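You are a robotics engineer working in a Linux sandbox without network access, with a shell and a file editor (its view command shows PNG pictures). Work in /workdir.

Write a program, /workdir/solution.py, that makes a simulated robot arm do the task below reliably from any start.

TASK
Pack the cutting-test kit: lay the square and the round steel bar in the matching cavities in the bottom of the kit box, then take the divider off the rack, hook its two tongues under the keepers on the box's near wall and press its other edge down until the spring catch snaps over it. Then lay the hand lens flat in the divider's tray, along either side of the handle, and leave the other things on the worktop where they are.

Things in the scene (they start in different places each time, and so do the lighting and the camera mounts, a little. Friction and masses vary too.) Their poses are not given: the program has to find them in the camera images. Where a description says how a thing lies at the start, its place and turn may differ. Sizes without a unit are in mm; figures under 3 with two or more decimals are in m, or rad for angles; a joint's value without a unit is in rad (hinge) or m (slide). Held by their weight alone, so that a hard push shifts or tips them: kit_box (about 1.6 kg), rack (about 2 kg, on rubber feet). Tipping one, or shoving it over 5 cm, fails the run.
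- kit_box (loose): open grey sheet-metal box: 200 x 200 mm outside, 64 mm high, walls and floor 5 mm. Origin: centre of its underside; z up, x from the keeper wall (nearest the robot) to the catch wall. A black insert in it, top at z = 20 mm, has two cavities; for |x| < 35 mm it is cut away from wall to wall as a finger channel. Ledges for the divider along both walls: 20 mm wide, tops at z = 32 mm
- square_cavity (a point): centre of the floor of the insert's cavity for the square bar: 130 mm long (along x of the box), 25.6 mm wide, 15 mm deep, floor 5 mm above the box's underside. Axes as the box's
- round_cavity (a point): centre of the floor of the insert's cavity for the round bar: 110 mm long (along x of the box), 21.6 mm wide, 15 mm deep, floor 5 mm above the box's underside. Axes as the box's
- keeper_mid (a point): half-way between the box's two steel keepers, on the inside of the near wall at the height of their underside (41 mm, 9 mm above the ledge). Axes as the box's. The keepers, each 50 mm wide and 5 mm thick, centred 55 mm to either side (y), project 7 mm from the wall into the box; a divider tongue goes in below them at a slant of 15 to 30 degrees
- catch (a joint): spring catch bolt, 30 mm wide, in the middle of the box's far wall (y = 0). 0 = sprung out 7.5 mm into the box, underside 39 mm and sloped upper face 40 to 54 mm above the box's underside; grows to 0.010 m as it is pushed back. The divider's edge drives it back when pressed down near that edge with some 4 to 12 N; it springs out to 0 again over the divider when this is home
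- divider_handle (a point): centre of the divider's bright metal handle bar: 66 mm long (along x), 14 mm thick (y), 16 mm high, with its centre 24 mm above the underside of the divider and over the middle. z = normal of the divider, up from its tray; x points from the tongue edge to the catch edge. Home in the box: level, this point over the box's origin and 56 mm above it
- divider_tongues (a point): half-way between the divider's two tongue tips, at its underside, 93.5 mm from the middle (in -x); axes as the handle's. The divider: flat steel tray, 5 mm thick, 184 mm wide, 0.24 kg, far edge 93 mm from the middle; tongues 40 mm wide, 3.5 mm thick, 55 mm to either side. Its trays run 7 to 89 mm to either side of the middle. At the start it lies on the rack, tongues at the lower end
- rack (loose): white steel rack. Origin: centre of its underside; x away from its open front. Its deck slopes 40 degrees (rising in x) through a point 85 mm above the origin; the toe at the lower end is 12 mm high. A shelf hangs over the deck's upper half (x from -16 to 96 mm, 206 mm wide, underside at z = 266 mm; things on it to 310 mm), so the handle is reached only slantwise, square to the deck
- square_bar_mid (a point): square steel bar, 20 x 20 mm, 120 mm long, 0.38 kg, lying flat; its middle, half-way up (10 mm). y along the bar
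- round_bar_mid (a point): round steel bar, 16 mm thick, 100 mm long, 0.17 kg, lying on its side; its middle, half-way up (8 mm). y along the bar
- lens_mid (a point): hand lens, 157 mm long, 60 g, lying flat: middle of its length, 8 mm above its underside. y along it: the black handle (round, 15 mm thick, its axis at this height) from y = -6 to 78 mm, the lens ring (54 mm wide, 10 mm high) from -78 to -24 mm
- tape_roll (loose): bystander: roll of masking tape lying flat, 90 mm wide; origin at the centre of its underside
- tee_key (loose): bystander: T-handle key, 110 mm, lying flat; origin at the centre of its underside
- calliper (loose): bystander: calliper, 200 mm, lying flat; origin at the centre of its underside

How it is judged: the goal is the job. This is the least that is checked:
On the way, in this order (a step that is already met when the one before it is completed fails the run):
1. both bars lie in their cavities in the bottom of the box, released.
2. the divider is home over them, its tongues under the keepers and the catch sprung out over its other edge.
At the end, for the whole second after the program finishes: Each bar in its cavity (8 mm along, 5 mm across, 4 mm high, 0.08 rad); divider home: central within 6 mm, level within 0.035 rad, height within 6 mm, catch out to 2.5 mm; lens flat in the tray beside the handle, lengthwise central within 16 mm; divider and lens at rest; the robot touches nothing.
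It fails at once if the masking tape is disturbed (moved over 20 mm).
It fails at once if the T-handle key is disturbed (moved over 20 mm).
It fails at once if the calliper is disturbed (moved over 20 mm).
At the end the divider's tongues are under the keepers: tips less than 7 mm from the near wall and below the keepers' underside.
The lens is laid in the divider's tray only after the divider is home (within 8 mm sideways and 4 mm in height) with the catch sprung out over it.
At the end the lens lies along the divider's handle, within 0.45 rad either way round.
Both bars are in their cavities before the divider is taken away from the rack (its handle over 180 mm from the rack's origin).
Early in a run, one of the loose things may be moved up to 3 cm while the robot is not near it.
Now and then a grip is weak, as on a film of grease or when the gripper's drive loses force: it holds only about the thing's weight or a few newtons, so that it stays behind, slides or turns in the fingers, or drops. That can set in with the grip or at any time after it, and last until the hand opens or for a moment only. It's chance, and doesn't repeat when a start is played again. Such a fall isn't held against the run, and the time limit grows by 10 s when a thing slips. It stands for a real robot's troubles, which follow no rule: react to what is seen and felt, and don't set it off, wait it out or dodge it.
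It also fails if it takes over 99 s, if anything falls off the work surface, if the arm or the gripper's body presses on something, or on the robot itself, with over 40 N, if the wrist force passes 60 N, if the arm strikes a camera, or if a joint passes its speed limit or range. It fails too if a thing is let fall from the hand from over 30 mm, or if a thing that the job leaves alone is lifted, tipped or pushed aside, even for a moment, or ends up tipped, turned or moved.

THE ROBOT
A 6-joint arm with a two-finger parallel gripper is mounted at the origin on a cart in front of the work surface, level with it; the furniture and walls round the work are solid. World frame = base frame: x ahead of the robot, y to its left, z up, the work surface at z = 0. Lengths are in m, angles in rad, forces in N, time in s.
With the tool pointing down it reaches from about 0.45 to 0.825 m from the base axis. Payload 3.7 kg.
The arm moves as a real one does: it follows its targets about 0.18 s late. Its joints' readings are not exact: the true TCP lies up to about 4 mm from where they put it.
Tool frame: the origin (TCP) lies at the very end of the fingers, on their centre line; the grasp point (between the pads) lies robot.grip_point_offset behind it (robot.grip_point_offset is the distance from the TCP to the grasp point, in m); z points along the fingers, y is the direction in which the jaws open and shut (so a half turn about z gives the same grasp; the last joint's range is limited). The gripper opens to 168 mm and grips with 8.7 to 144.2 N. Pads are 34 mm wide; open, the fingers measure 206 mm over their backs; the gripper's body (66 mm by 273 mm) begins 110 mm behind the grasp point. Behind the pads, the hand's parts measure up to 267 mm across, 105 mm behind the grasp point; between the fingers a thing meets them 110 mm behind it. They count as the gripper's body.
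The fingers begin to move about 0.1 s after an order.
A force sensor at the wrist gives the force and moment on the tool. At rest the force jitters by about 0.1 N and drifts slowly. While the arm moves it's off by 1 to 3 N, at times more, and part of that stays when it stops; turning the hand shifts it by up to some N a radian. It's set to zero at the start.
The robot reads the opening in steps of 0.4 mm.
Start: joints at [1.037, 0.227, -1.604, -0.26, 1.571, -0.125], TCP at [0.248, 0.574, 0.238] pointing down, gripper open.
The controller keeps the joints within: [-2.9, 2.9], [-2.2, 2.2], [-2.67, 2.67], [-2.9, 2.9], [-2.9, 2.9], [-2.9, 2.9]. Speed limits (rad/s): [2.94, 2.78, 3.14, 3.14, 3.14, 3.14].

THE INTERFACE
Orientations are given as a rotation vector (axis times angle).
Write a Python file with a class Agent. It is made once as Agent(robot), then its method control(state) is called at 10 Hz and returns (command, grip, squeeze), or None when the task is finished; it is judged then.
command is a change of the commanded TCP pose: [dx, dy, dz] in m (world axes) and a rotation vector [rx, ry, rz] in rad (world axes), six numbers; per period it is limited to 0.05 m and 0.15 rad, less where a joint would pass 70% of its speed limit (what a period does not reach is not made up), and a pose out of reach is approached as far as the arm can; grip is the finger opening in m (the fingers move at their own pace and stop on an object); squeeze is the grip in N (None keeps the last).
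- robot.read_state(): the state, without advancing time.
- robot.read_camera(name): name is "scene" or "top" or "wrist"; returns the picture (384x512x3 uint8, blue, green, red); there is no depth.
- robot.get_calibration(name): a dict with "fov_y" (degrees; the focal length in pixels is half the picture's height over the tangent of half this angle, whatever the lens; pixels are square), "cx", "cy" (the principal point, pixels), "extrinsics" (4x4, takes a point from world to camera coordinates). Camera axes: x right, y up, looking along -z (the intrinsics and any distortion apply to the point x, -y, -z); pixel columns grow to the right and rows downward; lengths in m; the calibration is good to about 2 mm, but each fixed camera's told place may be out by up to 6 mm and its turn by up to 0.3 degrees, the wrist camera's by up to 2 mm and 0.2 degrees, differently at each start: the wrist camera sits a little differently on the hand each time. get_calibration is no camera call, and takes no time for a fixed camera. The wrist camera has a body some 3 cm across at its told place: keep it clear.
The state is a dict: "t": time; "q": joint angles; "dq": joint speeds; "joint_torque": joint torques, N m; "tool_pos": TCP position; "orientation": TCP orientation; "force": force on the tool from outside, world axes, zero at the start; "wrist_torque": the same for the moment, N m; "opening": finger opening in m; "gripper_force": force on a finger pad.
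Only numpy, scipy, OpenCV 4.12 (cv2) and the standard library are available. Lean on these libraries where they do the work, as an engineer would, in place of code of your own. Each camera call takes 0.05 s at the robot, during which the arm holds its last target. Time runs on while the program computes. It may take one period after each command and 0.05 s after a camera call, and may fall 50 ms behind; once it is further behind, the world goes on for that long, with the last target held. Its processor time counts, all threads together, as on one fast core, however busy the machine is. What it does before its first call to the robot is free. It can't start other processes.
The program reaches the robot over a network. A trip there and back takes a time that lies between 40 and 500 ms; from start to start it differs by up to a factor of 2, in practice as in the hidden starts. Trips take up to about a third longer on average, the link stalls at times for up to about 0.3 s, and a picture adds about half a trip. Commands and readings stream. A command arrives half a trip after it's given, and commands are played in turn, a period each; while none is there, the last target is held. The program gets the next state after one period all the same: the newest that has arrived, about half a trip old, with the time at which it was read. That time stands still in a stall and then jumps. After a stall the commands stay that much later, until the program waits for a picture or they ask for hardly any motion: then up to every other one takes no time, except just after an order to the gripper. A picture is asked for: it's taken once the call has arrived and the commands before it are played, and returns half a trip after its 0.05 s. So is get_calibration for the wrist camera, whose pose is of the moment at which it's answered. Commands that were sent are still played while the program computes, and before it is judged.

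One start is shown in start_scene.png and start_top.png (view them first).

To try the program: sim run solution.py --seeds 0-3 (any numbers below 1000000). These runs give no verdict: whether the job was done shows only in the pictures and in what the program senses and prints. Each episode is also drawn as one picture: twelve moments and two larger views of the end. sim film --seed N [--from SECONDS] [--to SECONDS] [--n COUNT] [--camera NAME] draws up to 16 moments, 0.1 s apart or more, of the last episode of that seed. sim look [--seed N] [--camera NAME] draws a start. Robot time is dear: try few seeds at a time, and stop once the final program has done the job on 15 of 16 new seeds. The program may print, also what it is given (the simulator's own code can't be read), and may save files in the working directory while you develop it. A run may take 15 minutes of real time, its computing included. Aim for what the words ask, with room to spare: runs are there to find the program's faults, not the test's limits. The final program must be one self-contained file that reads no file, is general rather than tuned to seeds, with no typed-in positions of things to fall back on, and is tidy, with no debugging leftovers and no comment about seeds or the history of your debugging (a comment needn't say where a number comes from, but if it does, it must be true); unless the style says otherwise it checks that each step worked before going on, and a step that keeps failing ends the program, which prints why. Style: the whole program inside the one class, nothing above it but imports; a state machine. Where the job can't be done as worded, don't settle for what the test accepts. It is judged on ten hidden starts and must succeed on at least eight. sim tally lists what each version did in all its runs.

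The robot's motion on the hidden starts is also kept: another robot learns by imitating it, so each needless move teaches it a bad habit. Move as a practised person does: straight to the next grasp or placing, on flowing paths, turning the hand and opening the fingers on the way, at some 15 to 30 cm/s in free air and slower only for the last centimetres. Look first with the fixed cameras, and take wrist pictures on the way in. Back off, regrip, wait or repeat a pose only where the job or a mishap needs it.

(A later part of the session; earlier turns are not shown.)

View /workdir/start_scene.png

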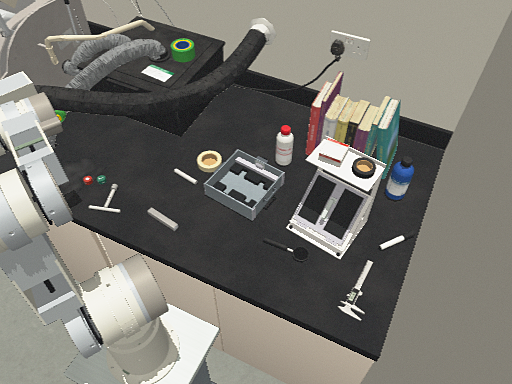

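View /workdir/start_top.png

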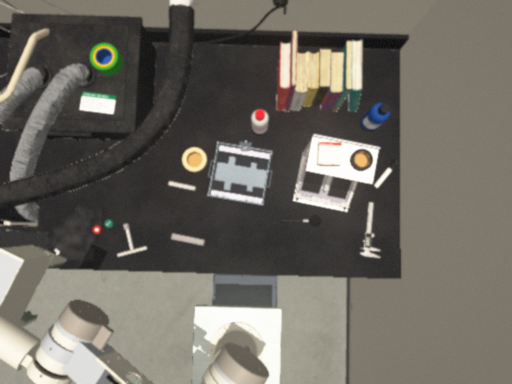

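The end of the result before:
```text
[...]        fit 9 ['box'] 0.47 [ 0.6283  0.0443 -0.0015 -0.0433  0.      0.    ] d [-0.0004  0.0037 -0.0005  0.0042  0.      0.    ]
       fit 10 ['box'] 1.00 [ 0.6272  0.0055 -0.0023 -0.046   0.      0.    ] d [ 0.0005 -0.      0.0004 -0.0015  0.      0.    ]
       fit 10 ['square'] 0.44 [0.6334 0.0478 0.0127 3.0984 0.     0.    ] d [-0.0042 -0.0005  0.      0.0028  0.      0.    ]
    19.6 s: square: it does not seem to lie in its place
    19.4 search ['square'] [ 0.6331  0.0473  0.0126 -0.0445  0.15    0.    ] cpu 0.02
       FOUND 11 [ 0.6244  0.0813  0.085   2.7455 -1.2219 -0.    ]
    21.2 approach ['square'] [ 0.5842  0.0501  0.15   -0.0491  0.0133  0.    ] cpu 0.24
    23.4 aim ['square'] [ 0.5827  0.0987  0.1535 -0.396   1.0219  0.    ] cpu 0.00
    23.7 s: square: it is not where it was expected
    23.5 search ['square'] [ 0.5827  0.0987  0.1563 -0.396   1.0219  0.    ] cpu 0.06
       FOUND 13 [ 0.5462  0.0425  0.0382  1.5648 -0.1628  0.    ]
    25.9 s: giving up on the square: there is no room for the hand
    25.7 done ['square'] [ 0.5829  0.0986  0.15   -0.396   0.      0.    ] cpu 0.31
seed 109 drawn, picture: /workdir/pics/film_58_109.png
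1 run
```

```bash
cd /workdir && cat rv.py; python3 rv.py 109 "[5,6,9,10,11,13]"; sim tally | tail -5
```

View /tmp/a.png

View /workdir/pics/film_56_106.png

```text
from util import *
from types import SimpleNamespace
import sys
from solution import Agent
def read(s):
    out=[];f=open(f'runs/s{s}/log.pk','rb')
    while 1:
        try: out.append(pickle.load(f))
        except Exception: return out
def views(L):
    return {e[1]:SimpleNamespace(**e[5],name=e[2],at=e[3],jobs=e[4],before=e[6],after=e[7],frames=e[8],held=e[9],mount=e[10]) for e in L if e[0]=='view'}
def ticks(L,t0,t1):
    a=Agent(None)
    for e in L:
        if e[0]=='tick' and t0<=e[1]['t']<=t1:
            st=e[1];print('%.2f'%st['t'],e[5],a.coords(a.hand(st))[:5],'cmd',e[2][[0,1,2,4]],'o%.1f/%.0f'%(st['opening']*1000,e[3]*1000),'g%.1f'%st['gripper_force'],'F',st['force'].round(1),st['wrist_torque'].round(2))
def sheet(L,ids=None,k=1.3,cols=3,crop=None):
    a=Agent(None);V=views(L);ims=[]
    for i,w in V.items():
        if (ids is None and (w.name!='wrist' or w.at=='survey')) or (ids is not None and i not in ids): continue
        o=cv2.resize((255*(w.image/255.)**.7).astype(np.uint8),None,fx=k,fy=k,interpolation=cv2.INTER_CUBIC)
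        last={e[2][0]:e for e in sorted([e for e in L if e[0]=='fit' and i in e[1] and e[2]],key=lambda e:e[3])}
        w.clear=getattr(w,'hand_clear',w.clear)
        for n,e in last.items():
            if n in a.models: draw(a,w,a.models[n],e[5],o,k)
        if crop: o=o[int(crop[0]*k):int(crop[1]*k),int(crop[2]*k):int(crop[3]*k)].copy()
        cv2.putText(o,f"{i} {w.at} {w.jobs[:1]} {w.after['t']:.1f}",(5,15),0,.5,(0,255,255));ims.append(o)
    ims+=[ims[0]*0]*(-len(ims)%cols)
    cv2.imwrite('/tmp/a.png',np.vstack([np.hstack(ims[i:i+cols]) for i in range(0,len(ims),cols)]))
if __name__=='__main__':
    L=read(sys.argv[1])
    if len(sys.argv)>3: ticks(L,float(sys.argv[2]),float(sys.argv[3]))
    elif len(sys.argv)>2: sheet(L,eval(sys.argv[2]),1.8,2)
    else: sheet(L)
version 14, dev.py: 5 runs, on seeds 0,12,14,17,19; peak wrist force 38 N, highest fall 1 mm, largest shift of a thing to be left alone 0 mm
version 15, pdev.py: 1 runs, on seeds 19; peak wrist force 10 N, highest fall 10 mm, largest shift of a thing to be left alone 0 mm
version 16, pdev.py: 1 runs, on seeds 13; peak wrist force 11 N, highest fall 0 mm, largest shift of a thing to be left alone 0 mm
version 17, solution.py as it stands: 10 runs, on seeds 100-109; peak wrist force 60 N, highest fall 3 mm, largest shift of a thing to be left alone 0 mm
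version 18, dev.py: 2 runs, on seeds 106,109; peak wrist force 8 N, highest fall 0 mm, largest shift of a thing to be left alone 0 mm
```

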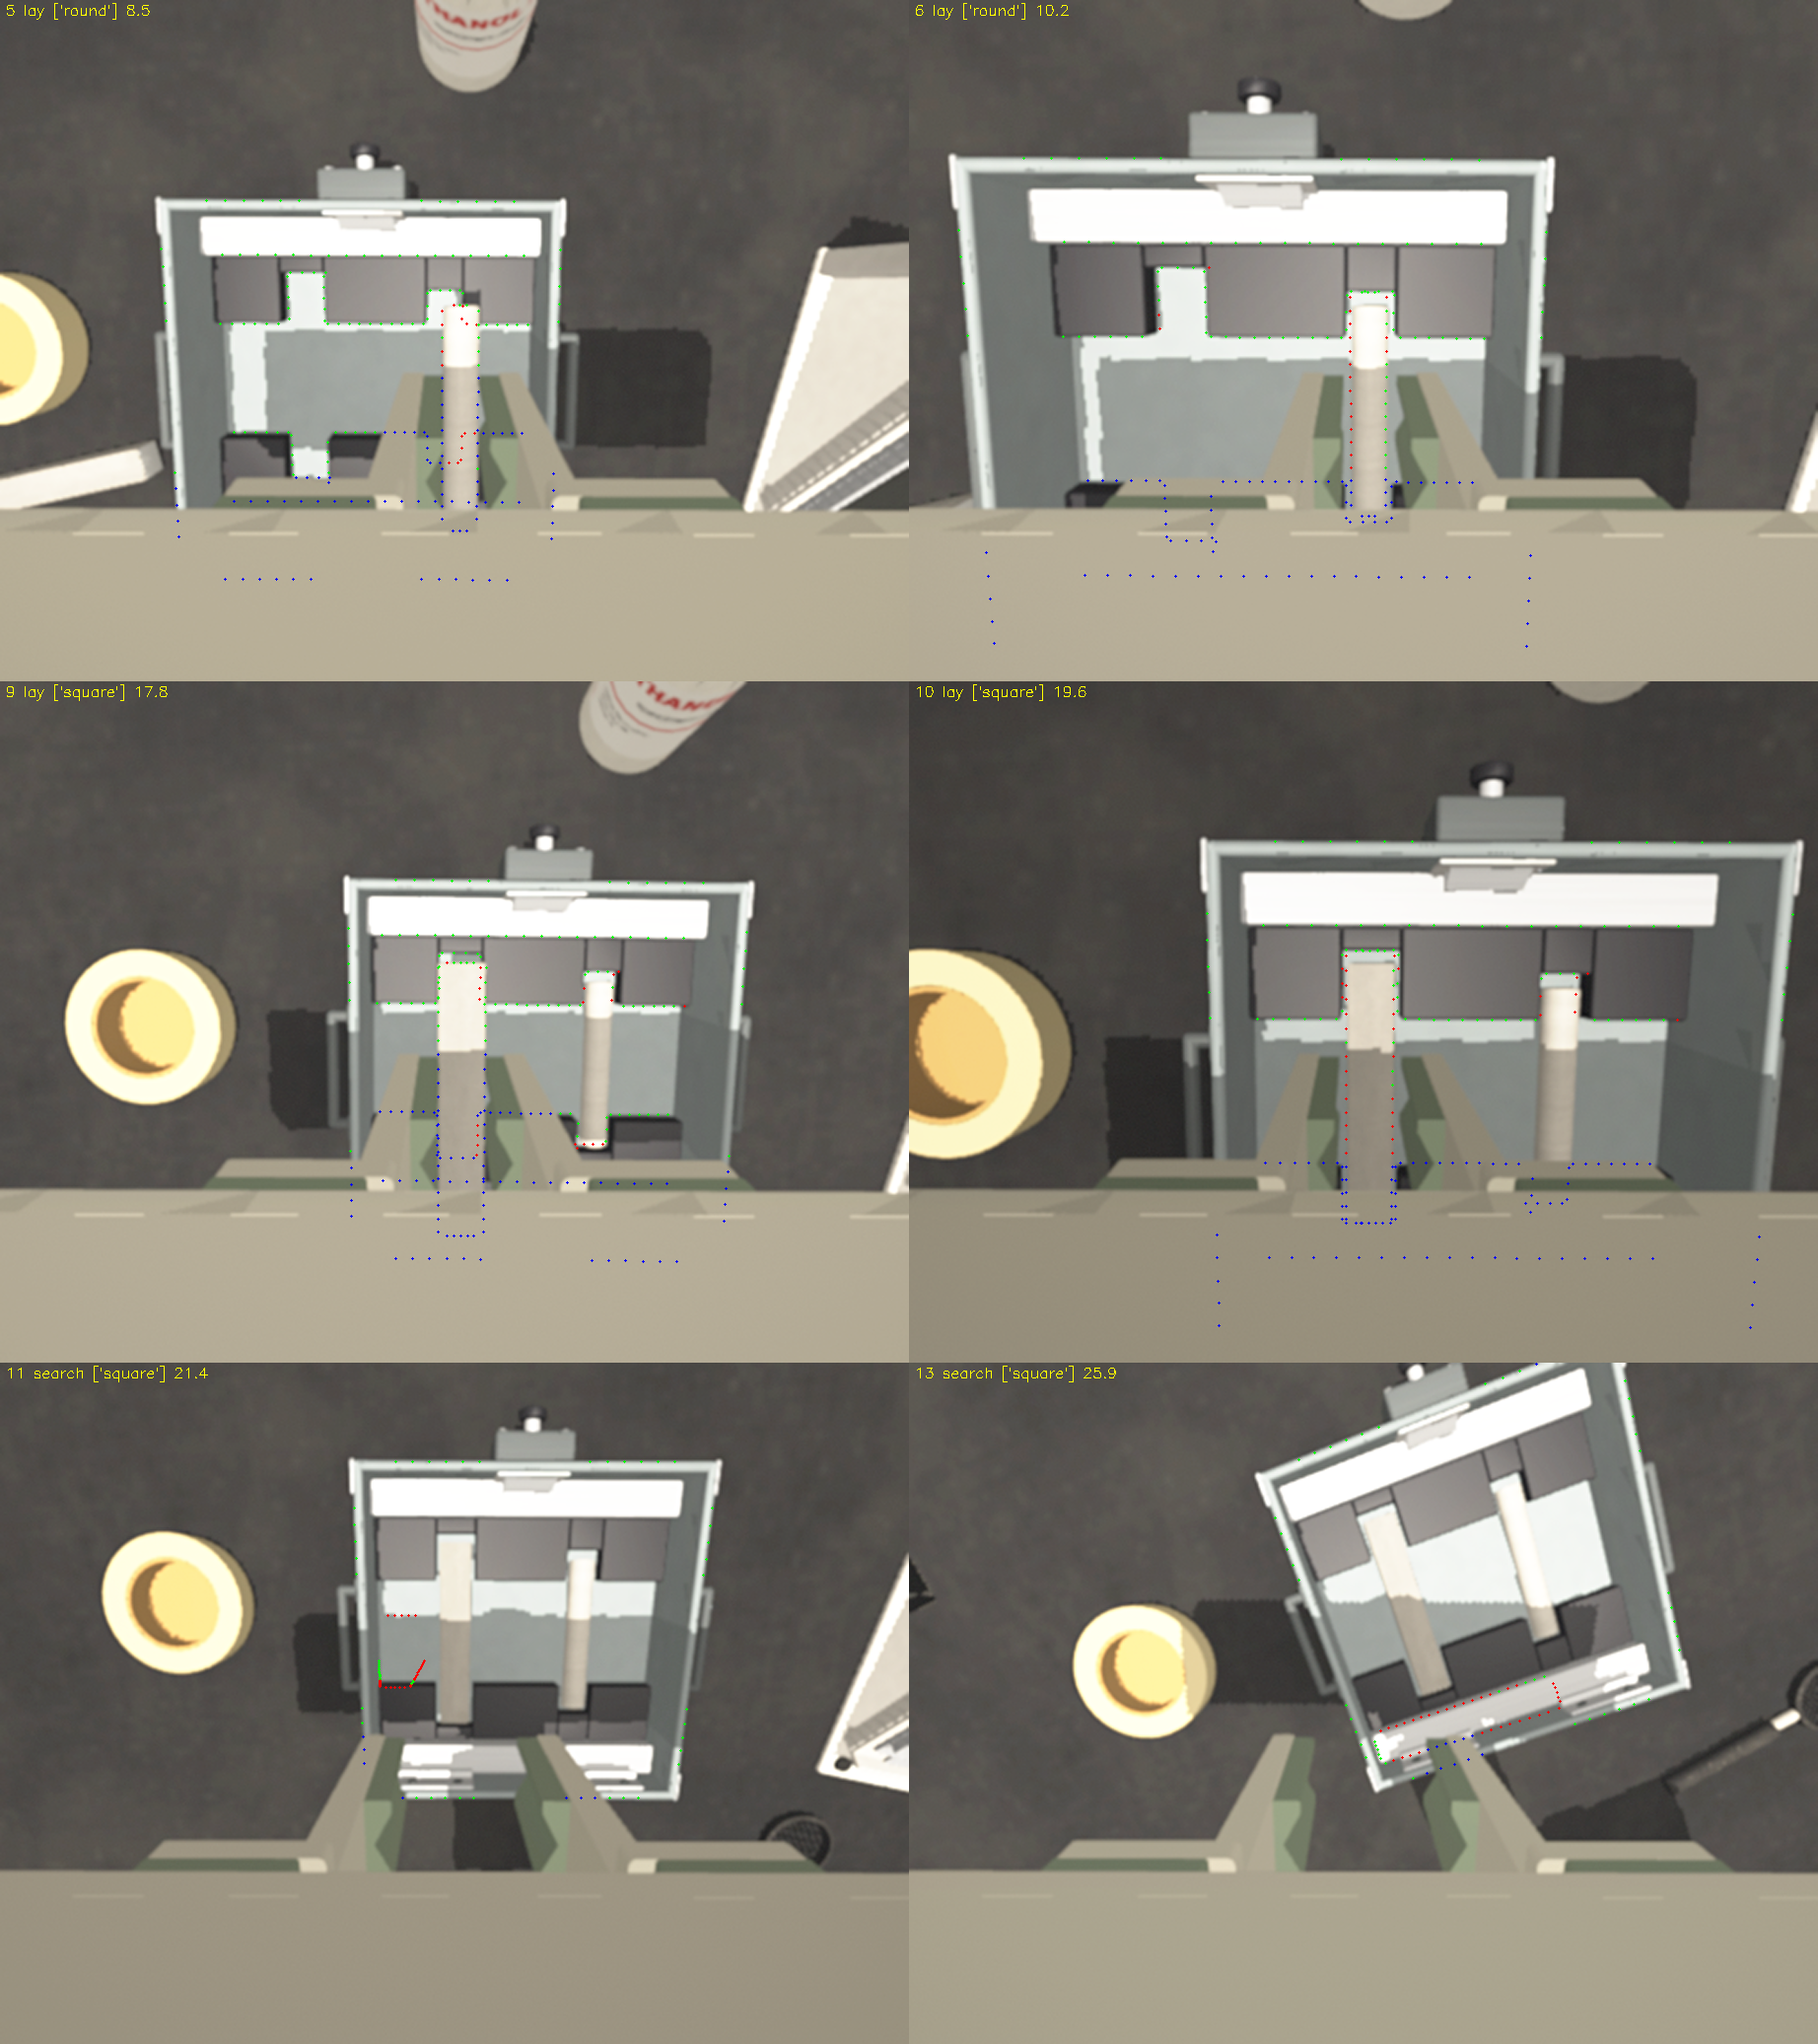

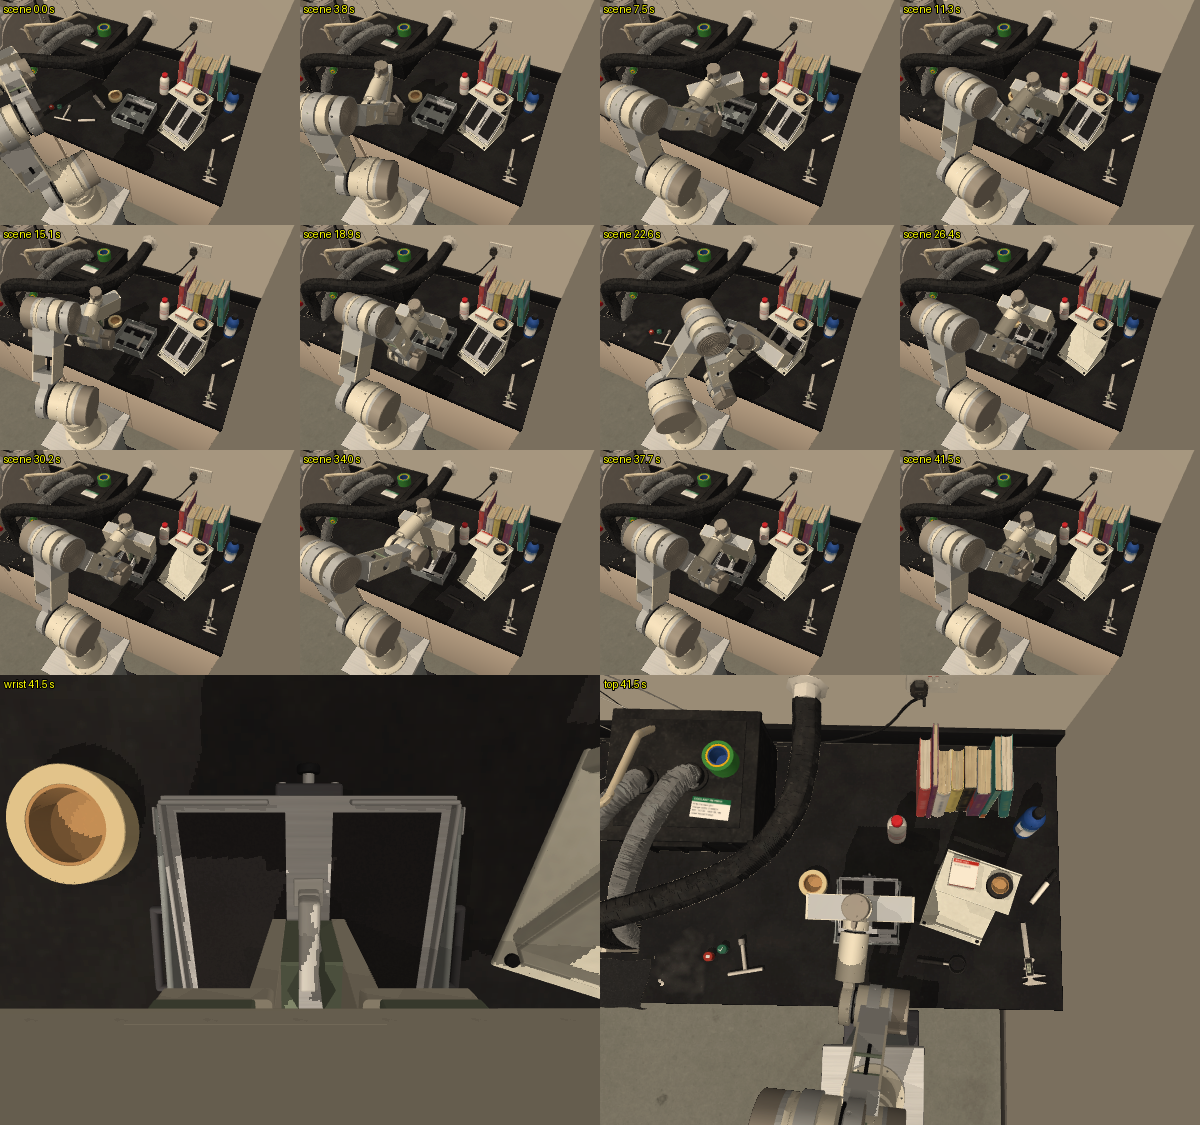

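```bash
cd /workdir && sim film --seed 106 --from 28.6 --to 33.6 --n 16 --camera wrist; python3 - <<'P'
import cv2,numpy as np,glob,os
A=cv2.imread('pics/part_2_106.png');B=cv2.imread(max(glob.glob('pics/part_*_106.png'),key=os.path.getmtime))
def t(I,i):
    r,c=divmod(i,4);o=I[r*225:r*225+175,c*300:c*300+300];return cv2.resize((255*(o/255.)**.6).astype(np.uint8),None,fx=2.2,fy=2.2,interpolation=cv2.INTER_CUBIC)
rows=[[t(A,i) for i in r] for r in ((1,2,3),(4,5,6),(7,8,9),(13,14,15))]+[[t(B,i) for i in r] for r in ((3,6,8),(10,12,15))]
cv2.imwrite('/tmp/a.png',np.vstack([np.hstack(r) for r in rows]))
P
python3 rv.py 106 29.3 34
```

View /tmp/a.png

```text
picture: /workdir/pics/part_4_106.png
29.38 hook [ 0.5743  0.0103  0.1232 -0.0203  0.331 ] cmd [0.5746 0.0245 0.118  0.3142] o13.8/0 g65.0 F [ 0.2 -0.2 -2.4] [0.11 1.11 0.06]
29.48 hook [ 0.5744  0.0167  0.1208 -0.0142  0.3233] cmd [0.5745 0.0245 0.115  0.3142] o13.8/0 g65.0 F [ 0.7 -0.3 -1.9] [0.06 1.08 0.05]
29.86 hook [ 0.5747  0.024   0.1186 -0.007   0.3157] cmd [0.5743 0.0244 0.1067 0.3143] o13.8/0 g65.0 F [ 1.1 -0.7 -1.5] [0.   1.06 0.02]
29.96 hook [ 0.5747  0.0242  0.1185 -0.0068  0.3154] cmd [0.5741 0.0244 0.0972 0.3143] o13.8/0 g65.0 F [ 0.9 -0.7 -0.6] [0.   1.02 0.01]
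30.06 hook [ 0.5751  0.0243  0.1178 -0.0065  0.3167] cmd [0.5739 0.0244 0.0903 0.3143] o13.8/0 g65.0 F [ 0.7 -0.8 -0.8] [0.01 1.07 0.02]
30.17 hook [ 0.5763  0.0242  0.1143 -0.0063  0.3206] cmd [0.5737 0.0244 0.0856 0.3143] o13.8/0 g65.0 F [2.3 0.  0.2] [-0.02  0.96  0.02]
30.26 hook [ 0.5754  0.0243  0.1059 -0.0064  0.3178] cmd [0.5737 0.0244 0.0823 0.3143] o13.8/0 g65.0 F [ 0.5  0.4 -1.4] [0.01 1.06 0.01]
30.35 hook [ 0.5742  0.0245  0.0967 -0.0065  0.3136] cmd [0.5736 0.0244 0.0793 0.3143] o13.8/0 g65.0 F [ 1.2 -0.6 -1.6] [-0.    1.1   0.02]
30.46 hook [ 0.5734  0.0245  0.089  -0.0066  0.3118] cmd [0.5734 0.0244 0.0764 0.3141] o13.8/0 g65.0 F [ 1.3  0.4 -2. ] [0.01 1.08 0.  ]
30.57 hook [ 0.5735  0.0245  0.0848 -0.0065  0.3133] cmd [0.5725 0.0244 0.0736 0.3124] o13.8/0 g65.0 F [ 1.5 -1.2 -1.4] [-0.    1.06  0.03]
30.66 hook [ 0.5739  0.0245  0.0826 -0.0065  0.3153] cmd [0.5706 0.0244 0.0717 0.3083] o13.8/0 g65.0 F [ 1.1 -1.1 -0.9] [-0.01  1.05  0.02]
30.76 hook [ 0.574   0.0245  0.08   -0.0064  0.3163] cmd [0.568  0.0244 0.0708 0.3027] o13.8/0 g65.0 F [ 1.4 -1.3 -1.4] [-0.    1.03  0.02]
30.87 hook [ 0.5732  0.0246  0.0766 -0.0065  0.3146] cmd [0.5655 0.0245 0.0704 0.2972] o13.8/0 g65.0 F [ 1.4 -0.8 -1.3] [-0.01  1.02  0.01]
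30.96 hook [ 0.5718  0.0247  0.0738 -0.0063  0.3111] cmd [0.5642 0.0245 0.0701 0.2943] o13.8/0 g65.0 F [ 1.2 -0.  -1.6] [-0.01  1.05  0.01]
31.06 hook [ 0.5699  0.0249  0.0721 -0.006   0.3074] cmd [0.5642 0.0245 0.0701 0.2943] o13.8/0 g65.0 F [ 0.4  0.1 -1.9] [0.   1.03 0.01]
31.17 press [ 0.5674  0.0251  0.0711 -0.0057  0.3021] cmd [0.5645 0.0245 0.0689 0.2807] o13.8/0 g65.0 F [ 0.7 -0.4 -2.4] [0.   1.05 0.01]
31.48 press [ 0.5646  0.0248  0.0711 -0.0058  0.2966] cmd [0.5653 0.0245 0.0662 0.25  ] o13.8/0 g65.0 F [ 1.1 -0.7 -1.4] [-0.    0.99  0.01]
31.53 press [ 0.5645  0.0248  0.0709 -0.0059  0.2961] cmd [0.5661 0.0245 0.0633 0.2185] o13.8/0 g65.0 F [ 1.4 -0.9 -0.6] [-0.01  0.91  0.01]
31.68 press [ 0.563   0.0246  0.068  -0.0064  0.2821] cmd [0.5668 0.0245 0.0605 0.1871] o13.8/0 g65.0 F [ 3.   0.3 -0.7] [ 0.14 -0.02  0.02]
31.78 press [ 0.564   0.024   0.0666 -0.0064  0.2632] cmd [0.5676 0.0245 0.0576 0.1556] o13.8/0 g65.0 F [ 1.1 -0.3 -1.6] [-0.03  0.88  0.01]
31.88 press [ 0.5647  0.0239  0.0648 -0.0066  0.2411] cmd [0.5683 0.0245 0.0548 0.1242] o13.8/0 g65.0 F [ 0.5  0.  -1.2] [0.01 0.84 0.01]
31.98 press [ 0.5654  0.0239  0.0626 -0.0067  0.216 ] cmd [0.5691 0.0245 0.052  0.0927] o13.8/0 g65.0 F [ 0.7 -1.  -0.6] [-0.    0.76  0.03]
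32.08 press [ 0.5665  0.0239  0.06   -0.0067  0.1841] cmd [0.5696 0.0245 0.0498 0.0665] o13.8/0 g65.0 F [ 1.  -0.9 -1.1] [-0.01  0.63  0.02]
32.16 press [ 0.5672  0.0239  0.058  -0.0067  0.1611] cmd [0.57   0.0245 0.0485 0.0488] o13.8/0 g65.0 F [ 1.2 -0.6 -1.6] [-0.01  0.56  0.02]
32.27 press [ 0.568   0.0239  0.0547 -0.0068  0.1248] cmd [0.5702 0.0245 0.0476 0.0365] o13.8/0 g65.0 F [ 1.6 -1.1 -2.2] [-0.01  0.46  0.02]
32.38 press [ 0.5691  0.0239  0.0527 -0.0067  0.0945] cmd [0.5703 0.0245 0.0471 0.028 ] o13.8/0 g65.0 F [ 1.2 -0.  -2.8] [-0.01  0.3   0.01]
32.46 press [ 0.5698  0.0239  0.0516 -0.0067  0.0768] cmd [0.5704 0.0245 0.0466 0.0209] o13.8/0 g65.0 F [-1.2 -0.5 -0.2] [0.02 0.59 0.01]
32.58 press [ 0.5701  0.0239  0.0497 -0.0066  0.0533] cmd [0.5705 0.0245 0.0462 0.0138] o13.8/0 g65.0 F [-1.3 -0.2  0.1] [0.01 0.61 0.02]
32.67 press [ 0.5702  0.0239  0.0488 -0.0069  0.0411] cmd [0.5706 0.0245 0.0458 0.0066] o13.8/0 g65.0 F [-1.8 -1.   0.9] [-0.01  0.64  0.02]
32.78 press [ 0.5703  0.0242  0.0479 -0.0069  0.0302] cmd [ 0.5708  0.0245  0.0454 -0.0005] o13.8/0 g65.0 F [-2.1 -0.9  1.4] [-0.03  0.68  0.01]
32.88 press [ 0.57    0.0244  0.0469 -0.0067  0.0209] cmd [ 0.5709  0.0245  0.0449 -0.0076] o13.8/0 g65.0 F [-2.7 -0.2 -1.5] [-0.01  0.89 -0.  ]
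32.96 press [ 0.5701  0.0245  0.0464 -0.0067  0.0151] cmd [ 0.571   0.0245  0.0445 -0.0147] o13.8/0 g65.0 F [-2.  -1.1 -1.1] [-0.    0.85  0.01]
33.08 press [ 0.5704  0.0246  0.046  -0.0066  0.0072] cmd [ 0.5711  0.0245  0.0441 -0.021 ] o13.8/0 g65.0 F [-1.7 -1.1 -1.2] [-0.01  0.83  0.01]
33.17 press [ 0.5707  0.0246  0.0457 -0.0066  0.0003] cmd [ 0.5711  0.0245  0.0439 -0.0245] o13.8/0 g65.0 F [-2.  -1.2 -1.4] [-0.01  0.8   0.02]
33.28 press [ 0.5709  0.0246  0.0453 -0.0066 -0.0072] cmd [ 0.5712  0.0245  0.0437 -0.0281] o13.8/0 g65.0 F [-2.2 -1.2 -1.4] [0.01 0.79 0.01]
33.38 press [ 0.5713  0.0247  0.0452 -0.0066 -0.0132] cmd [ 0.5712  0.0245  0.0437 -0.0281] o13.8/0 g65.0 F [ 0.8 -0.7 -2.1] [ 0.01 -0.06  0.02]
33.48 press [ 0.5716  0.0246  0.045  -0.0066 -0.0182] cmd [ 0.5712  0.0245  0.0437 -0.0281] o13.8/0 g65.0 F [ 0.7 -0.9 -1.7] [ 0.   -0.05  0.02]
33.58 press [ 0.5714  0.0246  0.0446 -0.0067 -0.0224] cmd [ 0.5712  0.0245  0.0437 -0.0281] o13.8/30 g65.0 F [ 0.6 -0.6 -1.2] [ 0.04 -0.12 -0.01]
33.67 press [ 0.5717  0.0247  0.0446 -0.0066 -0.0244] cmd [ 0.5712  0.0245  0.0437 -0.0281] o13.8/30 g65.0 F [ 0.4 -0.4  0.5] [ 0.12 -0.16  0.04]
33.77 press [ 0.5717  0.0247  0.0446 -0.0067 -0.0253] cmd [ 0.5712  0.0245  0.0437 -0.0281] o13.8/30 g65.0 F [ 1.  -0.6  1. ] [ 0.16 -0.28  0.01]
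33.88 approach [ 0.5714  0.0246  0.0445 -0.0067 -0.0262] cmd [ 0.5712  0.0245  0.0467 -0.0281] o19.1/30 g0.0 F [ 0.3 -0.9  0.5] [-0.   -0.07  0.03]
```

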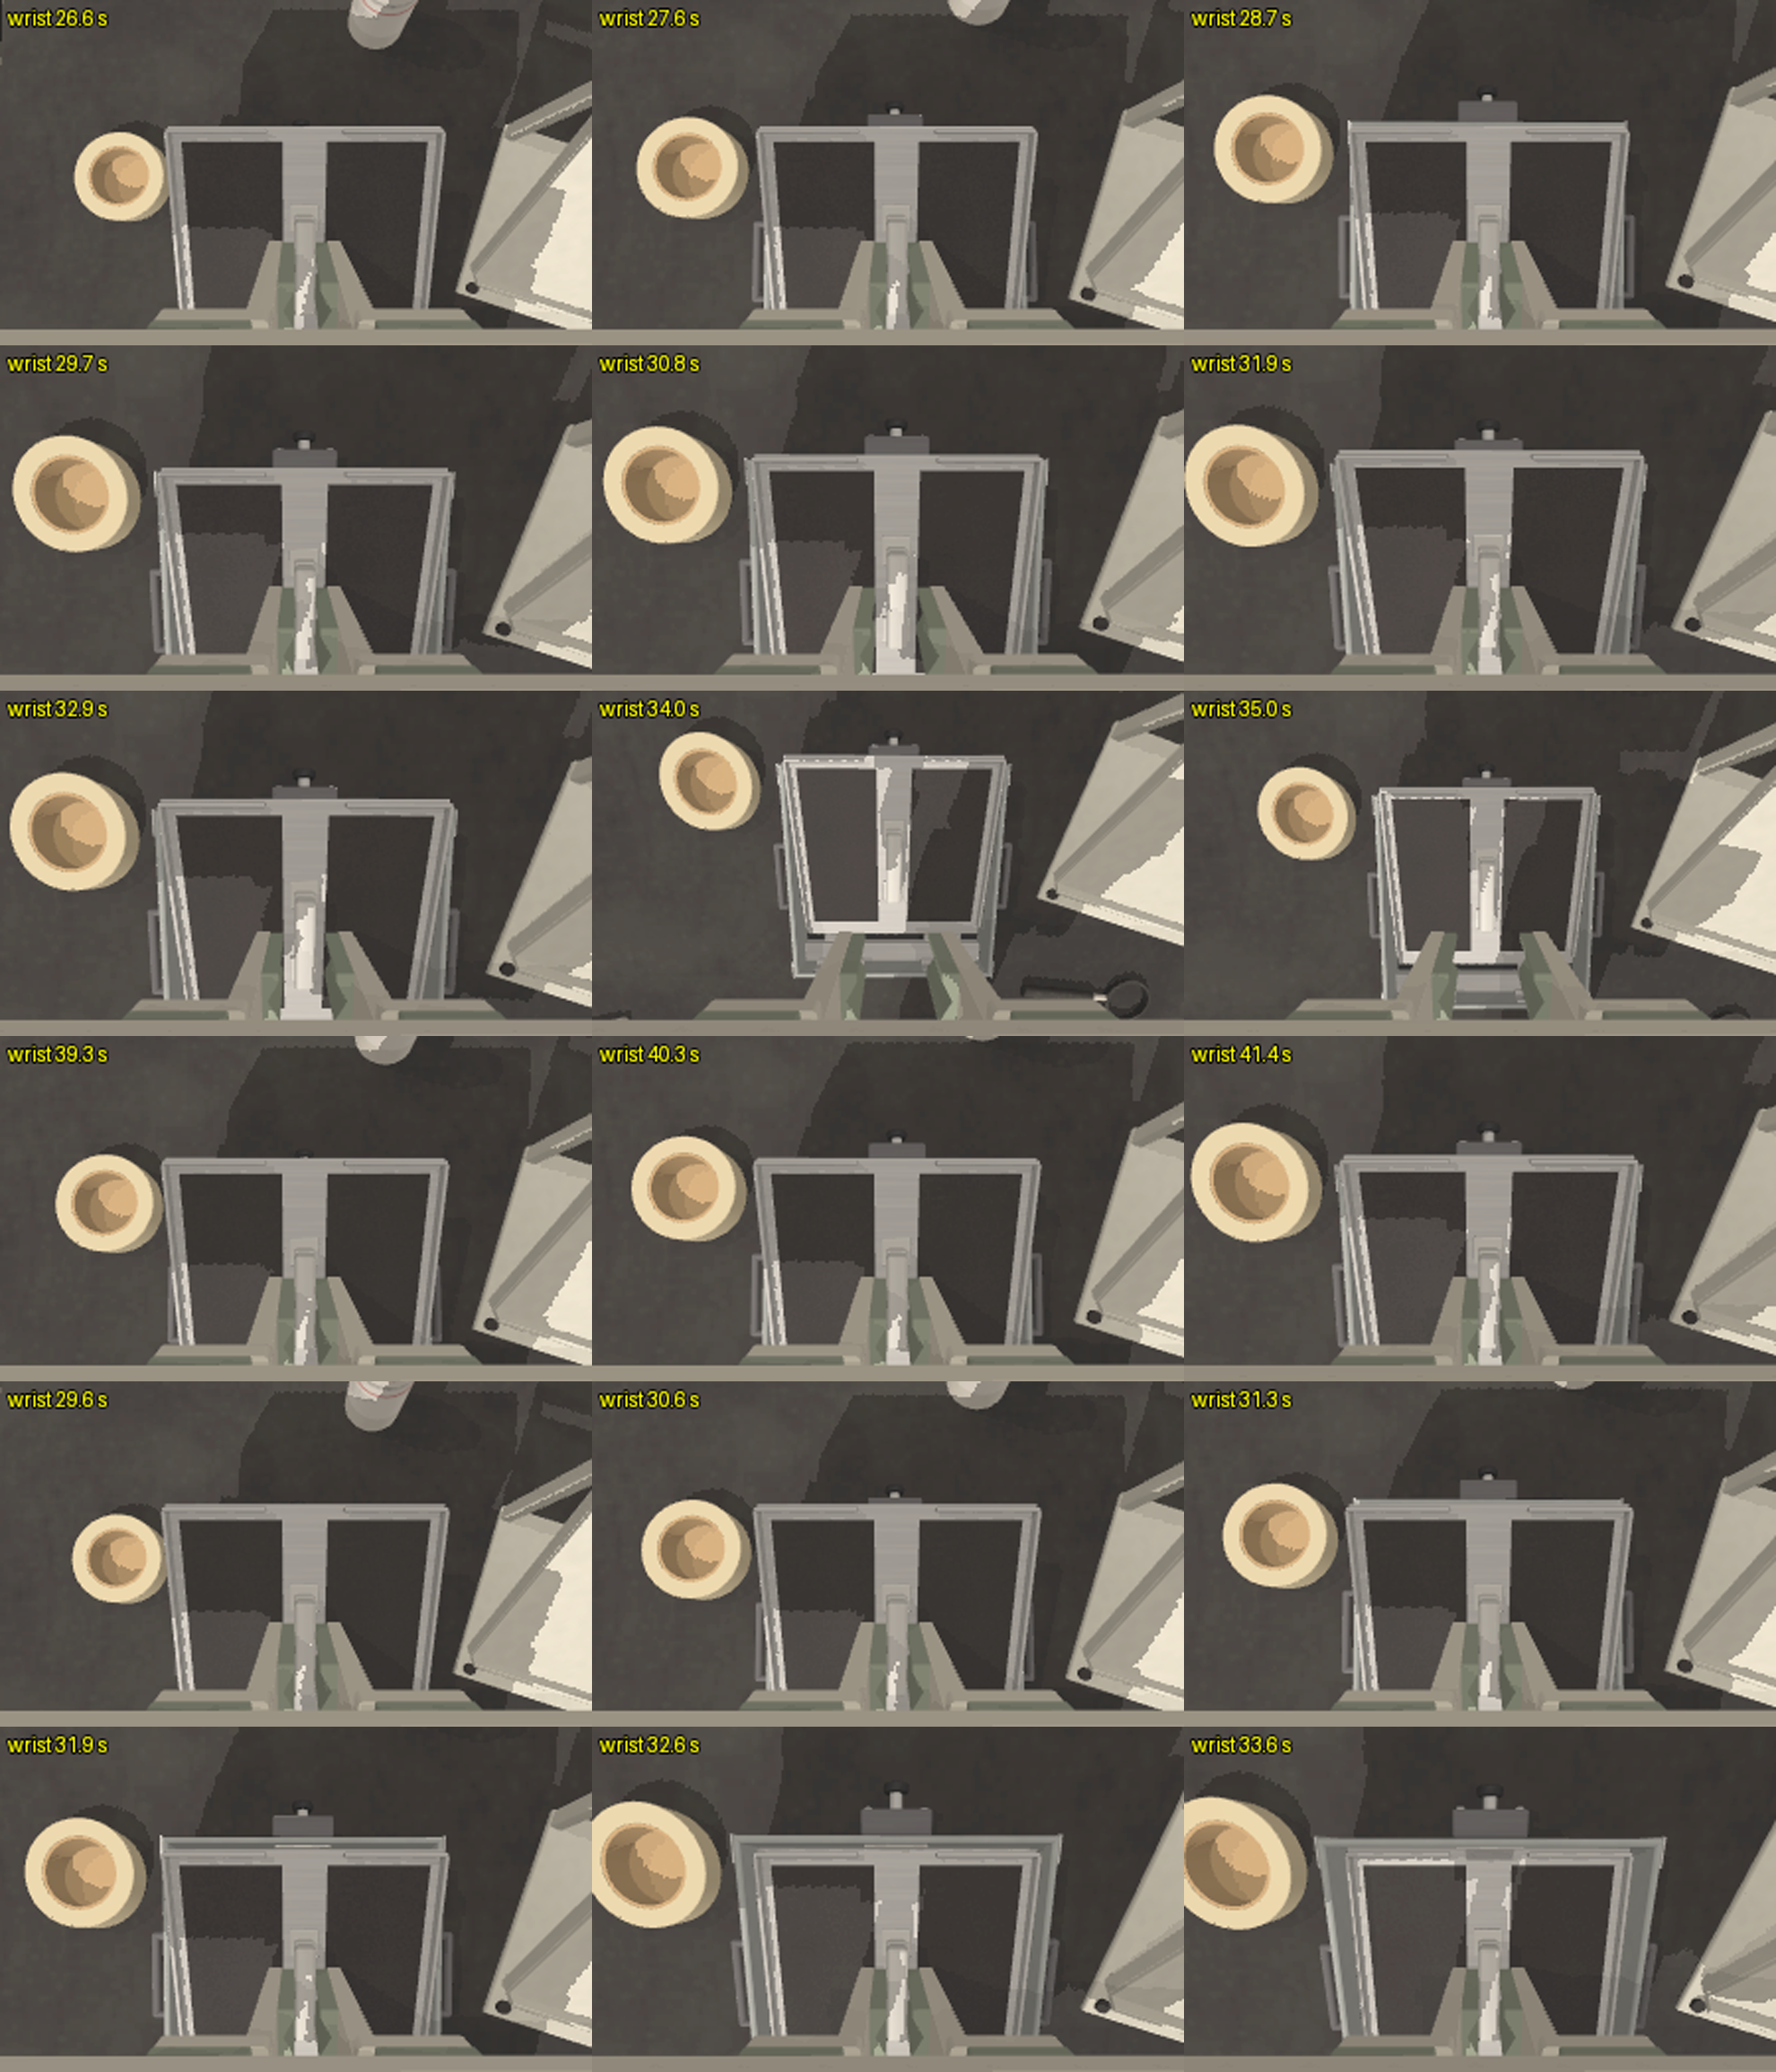

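```bash
cd /workdir && ls runs; cat > t11.py <<'P'
from rv import *
import os
a=Agent(None);ims=[]
for d in sorted(os.listdir('runs')):
    if d[0]!='s': continue
    L=read(d[1:])
    try: V=views(L)
    except Exception as e: continue
    out=d
    for i,w in V.items():
        if w.at=='hook' and hasattr(w,'hand_clear'):
            if not hasattr(w,'ignored'): w.ignored=0*w.clear
            v=a.with_mask(w,w.hand_clear);f0=w.hand@w.held
            for turn in (0,.05):
                g=w.hand@a.pose(z=.008)@a.pose(tilt=turn)@a.pose(z=-.008)@w.held
                q,f=a.fit([v],a.models['divider'],g,(.003,.001,.003,.005,.05,.005),(6,3,2,2))
                c=a.coords(np.linalg.solve(f0,f));tg=a.coords(np.linalg.solve(f0@a.pose(x=-.0935),f@a.pose(x=-.0935)))
                out+=' | %.2f z%.1f t%.0f tongue %.1f,%.1f'%(q,c[2]*1e3,c[4]*1e3,tg[0]*1e3,tg[2]*1e3)
    print(out)
    k=[w for w in V.values() if w.at=='lay' and len(w.jobs)==3]
    if k:
        I=cv2.GaussianBlur(k[-1].image.astype(np.float32),(0,0),.6)[80:280,130:400];b,g,r=cv2.split(I)
        ch=(r-b)/(r+b+20);ch2=(r-g)/(r+g+20)
        o=np.vstack([I,cv2.cvtColor(np.clip(110+1000*ch,0,255),cv2.COLOR_GRAY2BGR),cv2.cvtColor(np.clip(110+1500*ch2,0,255),cv2.COLOR_GRAY2BGR)]).astype(np.uint8)
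        cv2.putText(o,d,(5,15),0,.5,(0,255,255));ims.append(o)
ims=ims[:21];ims+=[ims[0]*0]*(-len(ims)%7)
cv2.imwrite('/tmp/a.png',np.vstack([np.hstack(ims[i:i+7]) for i in range(0,len(ims),7)]))
P
python3 t11.py
```

View /tmp/a.png

```text
s0
s1
s10
s106
s109
s11
s12
s13
s14
s15
s17
s19
s2
s3
s4
s5
s6
s7
s8
s9
s0 | 1.00 z-0.2 t-6 tongue 0.2,0.4 | 1.00 z-0.2 t-5 tongue 0.2,0.2 | 1.00 z0.2 t-6 tongue -0.0,0.8 | 1.00 z0.2 t-5 tongue -0.1,0.6
s1
s10 | 1.00 z-0.3 t-7 tongue 0.1,0.3 | 1.00 z-0.3 t-5 tongue 0.1,0.2 | 0.99 z0.3 t-7 tongue -0.0,0.9 | 0.99 z0.3 t-6 tongue 0.0,0.9
s106 | 1.00 z-0.5 t1 tongue 0.0,-0.5 | 1.00 z-0.5 t-0 tongue 0.1,-0.5 | 1.00 z-0.2 t1 tongue 0.0,-0.3 | 1.00 z-0.2 t4 tongue 0.0,-0.6
s109
s11 | 1.00 z-0.1 t1 tongue -0.2,-0.2 | 1.00 z-0.2 t3 tongue -0.2,-0.4 | 1.00 z0.0 t1 tongue -0.0,-0.1 | 1.00 z-0.0 t2 tongue -0.0,-0.2
s12 | 1.00 z-0.4 t-6 tongue -0.1,0.1 | 1.00 z-0.4 t-5 tongue -0.1,0.1 | 1.00 z0.2 t-5 tongue -0.1,0.7 | 1.00 z0.2 t-5 tongue -0.1,0.6
s13 | 1.00 z-0.0 t-11 tongue 0.3,1.0 | 1.00 z-0.0 t-8 tongue 0.3,0.7 | 1.00 z0.2 t-8 tongue -0.1,0.9 | 1.00 z0.1 t-6 tongue -0.0,0.7
s14 | 1.00 z0.1 t-7 tongue -0.3,0.8 | 1.00 z0.0 t-5 tongue -0.3,0.5 | 1.00 z0.3 t-8 tongue -0.1,1.0 | 1.00 z0.2 t-6 tongue -0.1,0.7
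s15 | 1.00 z-0.1 t-9 tongue 0.1,0.7 | 1.00 z-0.2 t-7 tongue 0.1,0.4 | 1.00 z0.3 t-7 tongue -0.1,1.0 | 1.00 z0.2 t-6 tongue -0.0,0.8
s17 | 1.00 z-0.0 t2 tongue 0.1,-0.2 | 1.00 z-0.1 t3 tongue 0.1,-0.3 | 1.00 z0.0 t2 tongue -0.1,-0.2 | 1.00 z-0.0 t3 tongue -0.1,-0.3
s19 | 1.00 z-0.3 t-11 tongue -0.6,0.7 | 1.00 z-0.3 t-9 tongue -0.6,0.5 | 1.00 z0.2 t-11 tongue -0.1,1.2 | 1.00 z0.2 t-9 tongue -0.1,1.0
s2
s3
s4 | 1.00 z-0.3 t-7 tongue -0.3,0.4 | 1.00 z-0.4 t-6 tongue -0.3,0.2 | 1.00 z0.3 t-6 tongue -0.0,0.9 | 1.00 z0.3 t-6 tongue -0.0,0.8
s5 | 0.99 z-0.4 t-9 tongue -0.2,0.5 | 0.99 z-0.5 t-7 tongue -0.2,0.2 | 0.99 z0.7 t-10 tongue 0.1,1.6 | 0.99 z0.6 t-8 tongue 0.1,1.4
s6 | 1.00 z-0.1 t-5 tongue 0.0,0.4 | 1.00 z-0.2 t-2 tongue 0.1,0.0 | 1.00 z0.2 t-4 tongue -0.0,0.6 | 1.00 z0.1 t-3 tongue -0.0,0.4
s7 | 1.00 z0.0 t-11 tongue -0.1,1.0 | 1.00 z-0.0 t-10 tongue -0.1,0.9 | 1.00 z0.3 t-10 tongue -0.1,1.2 | 1.00 z0.2 t-9 tongue -0.1,1.0
s8 | 1.00 z-0.1 t-12 tongue -0.1,1.0 | 1.00 z-0.1 t-10 tongue -0.1,0.8 | 1.00 z0.2 t-10 tongue -0.1,1.1 | 1.00 z0.2 t-8 tongue -0.1,1.0
s9 | 1.00 z-0.3 t-3 tongue -0.5,0.0 | 1.00 z-0.3 t-2 tongue -0.5,-0.1 | 1.00 z-0.0 t-2 tongue -0.0,0.2 | 1.00 z-0.0 t-1 tongue -0.0,0.1
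```

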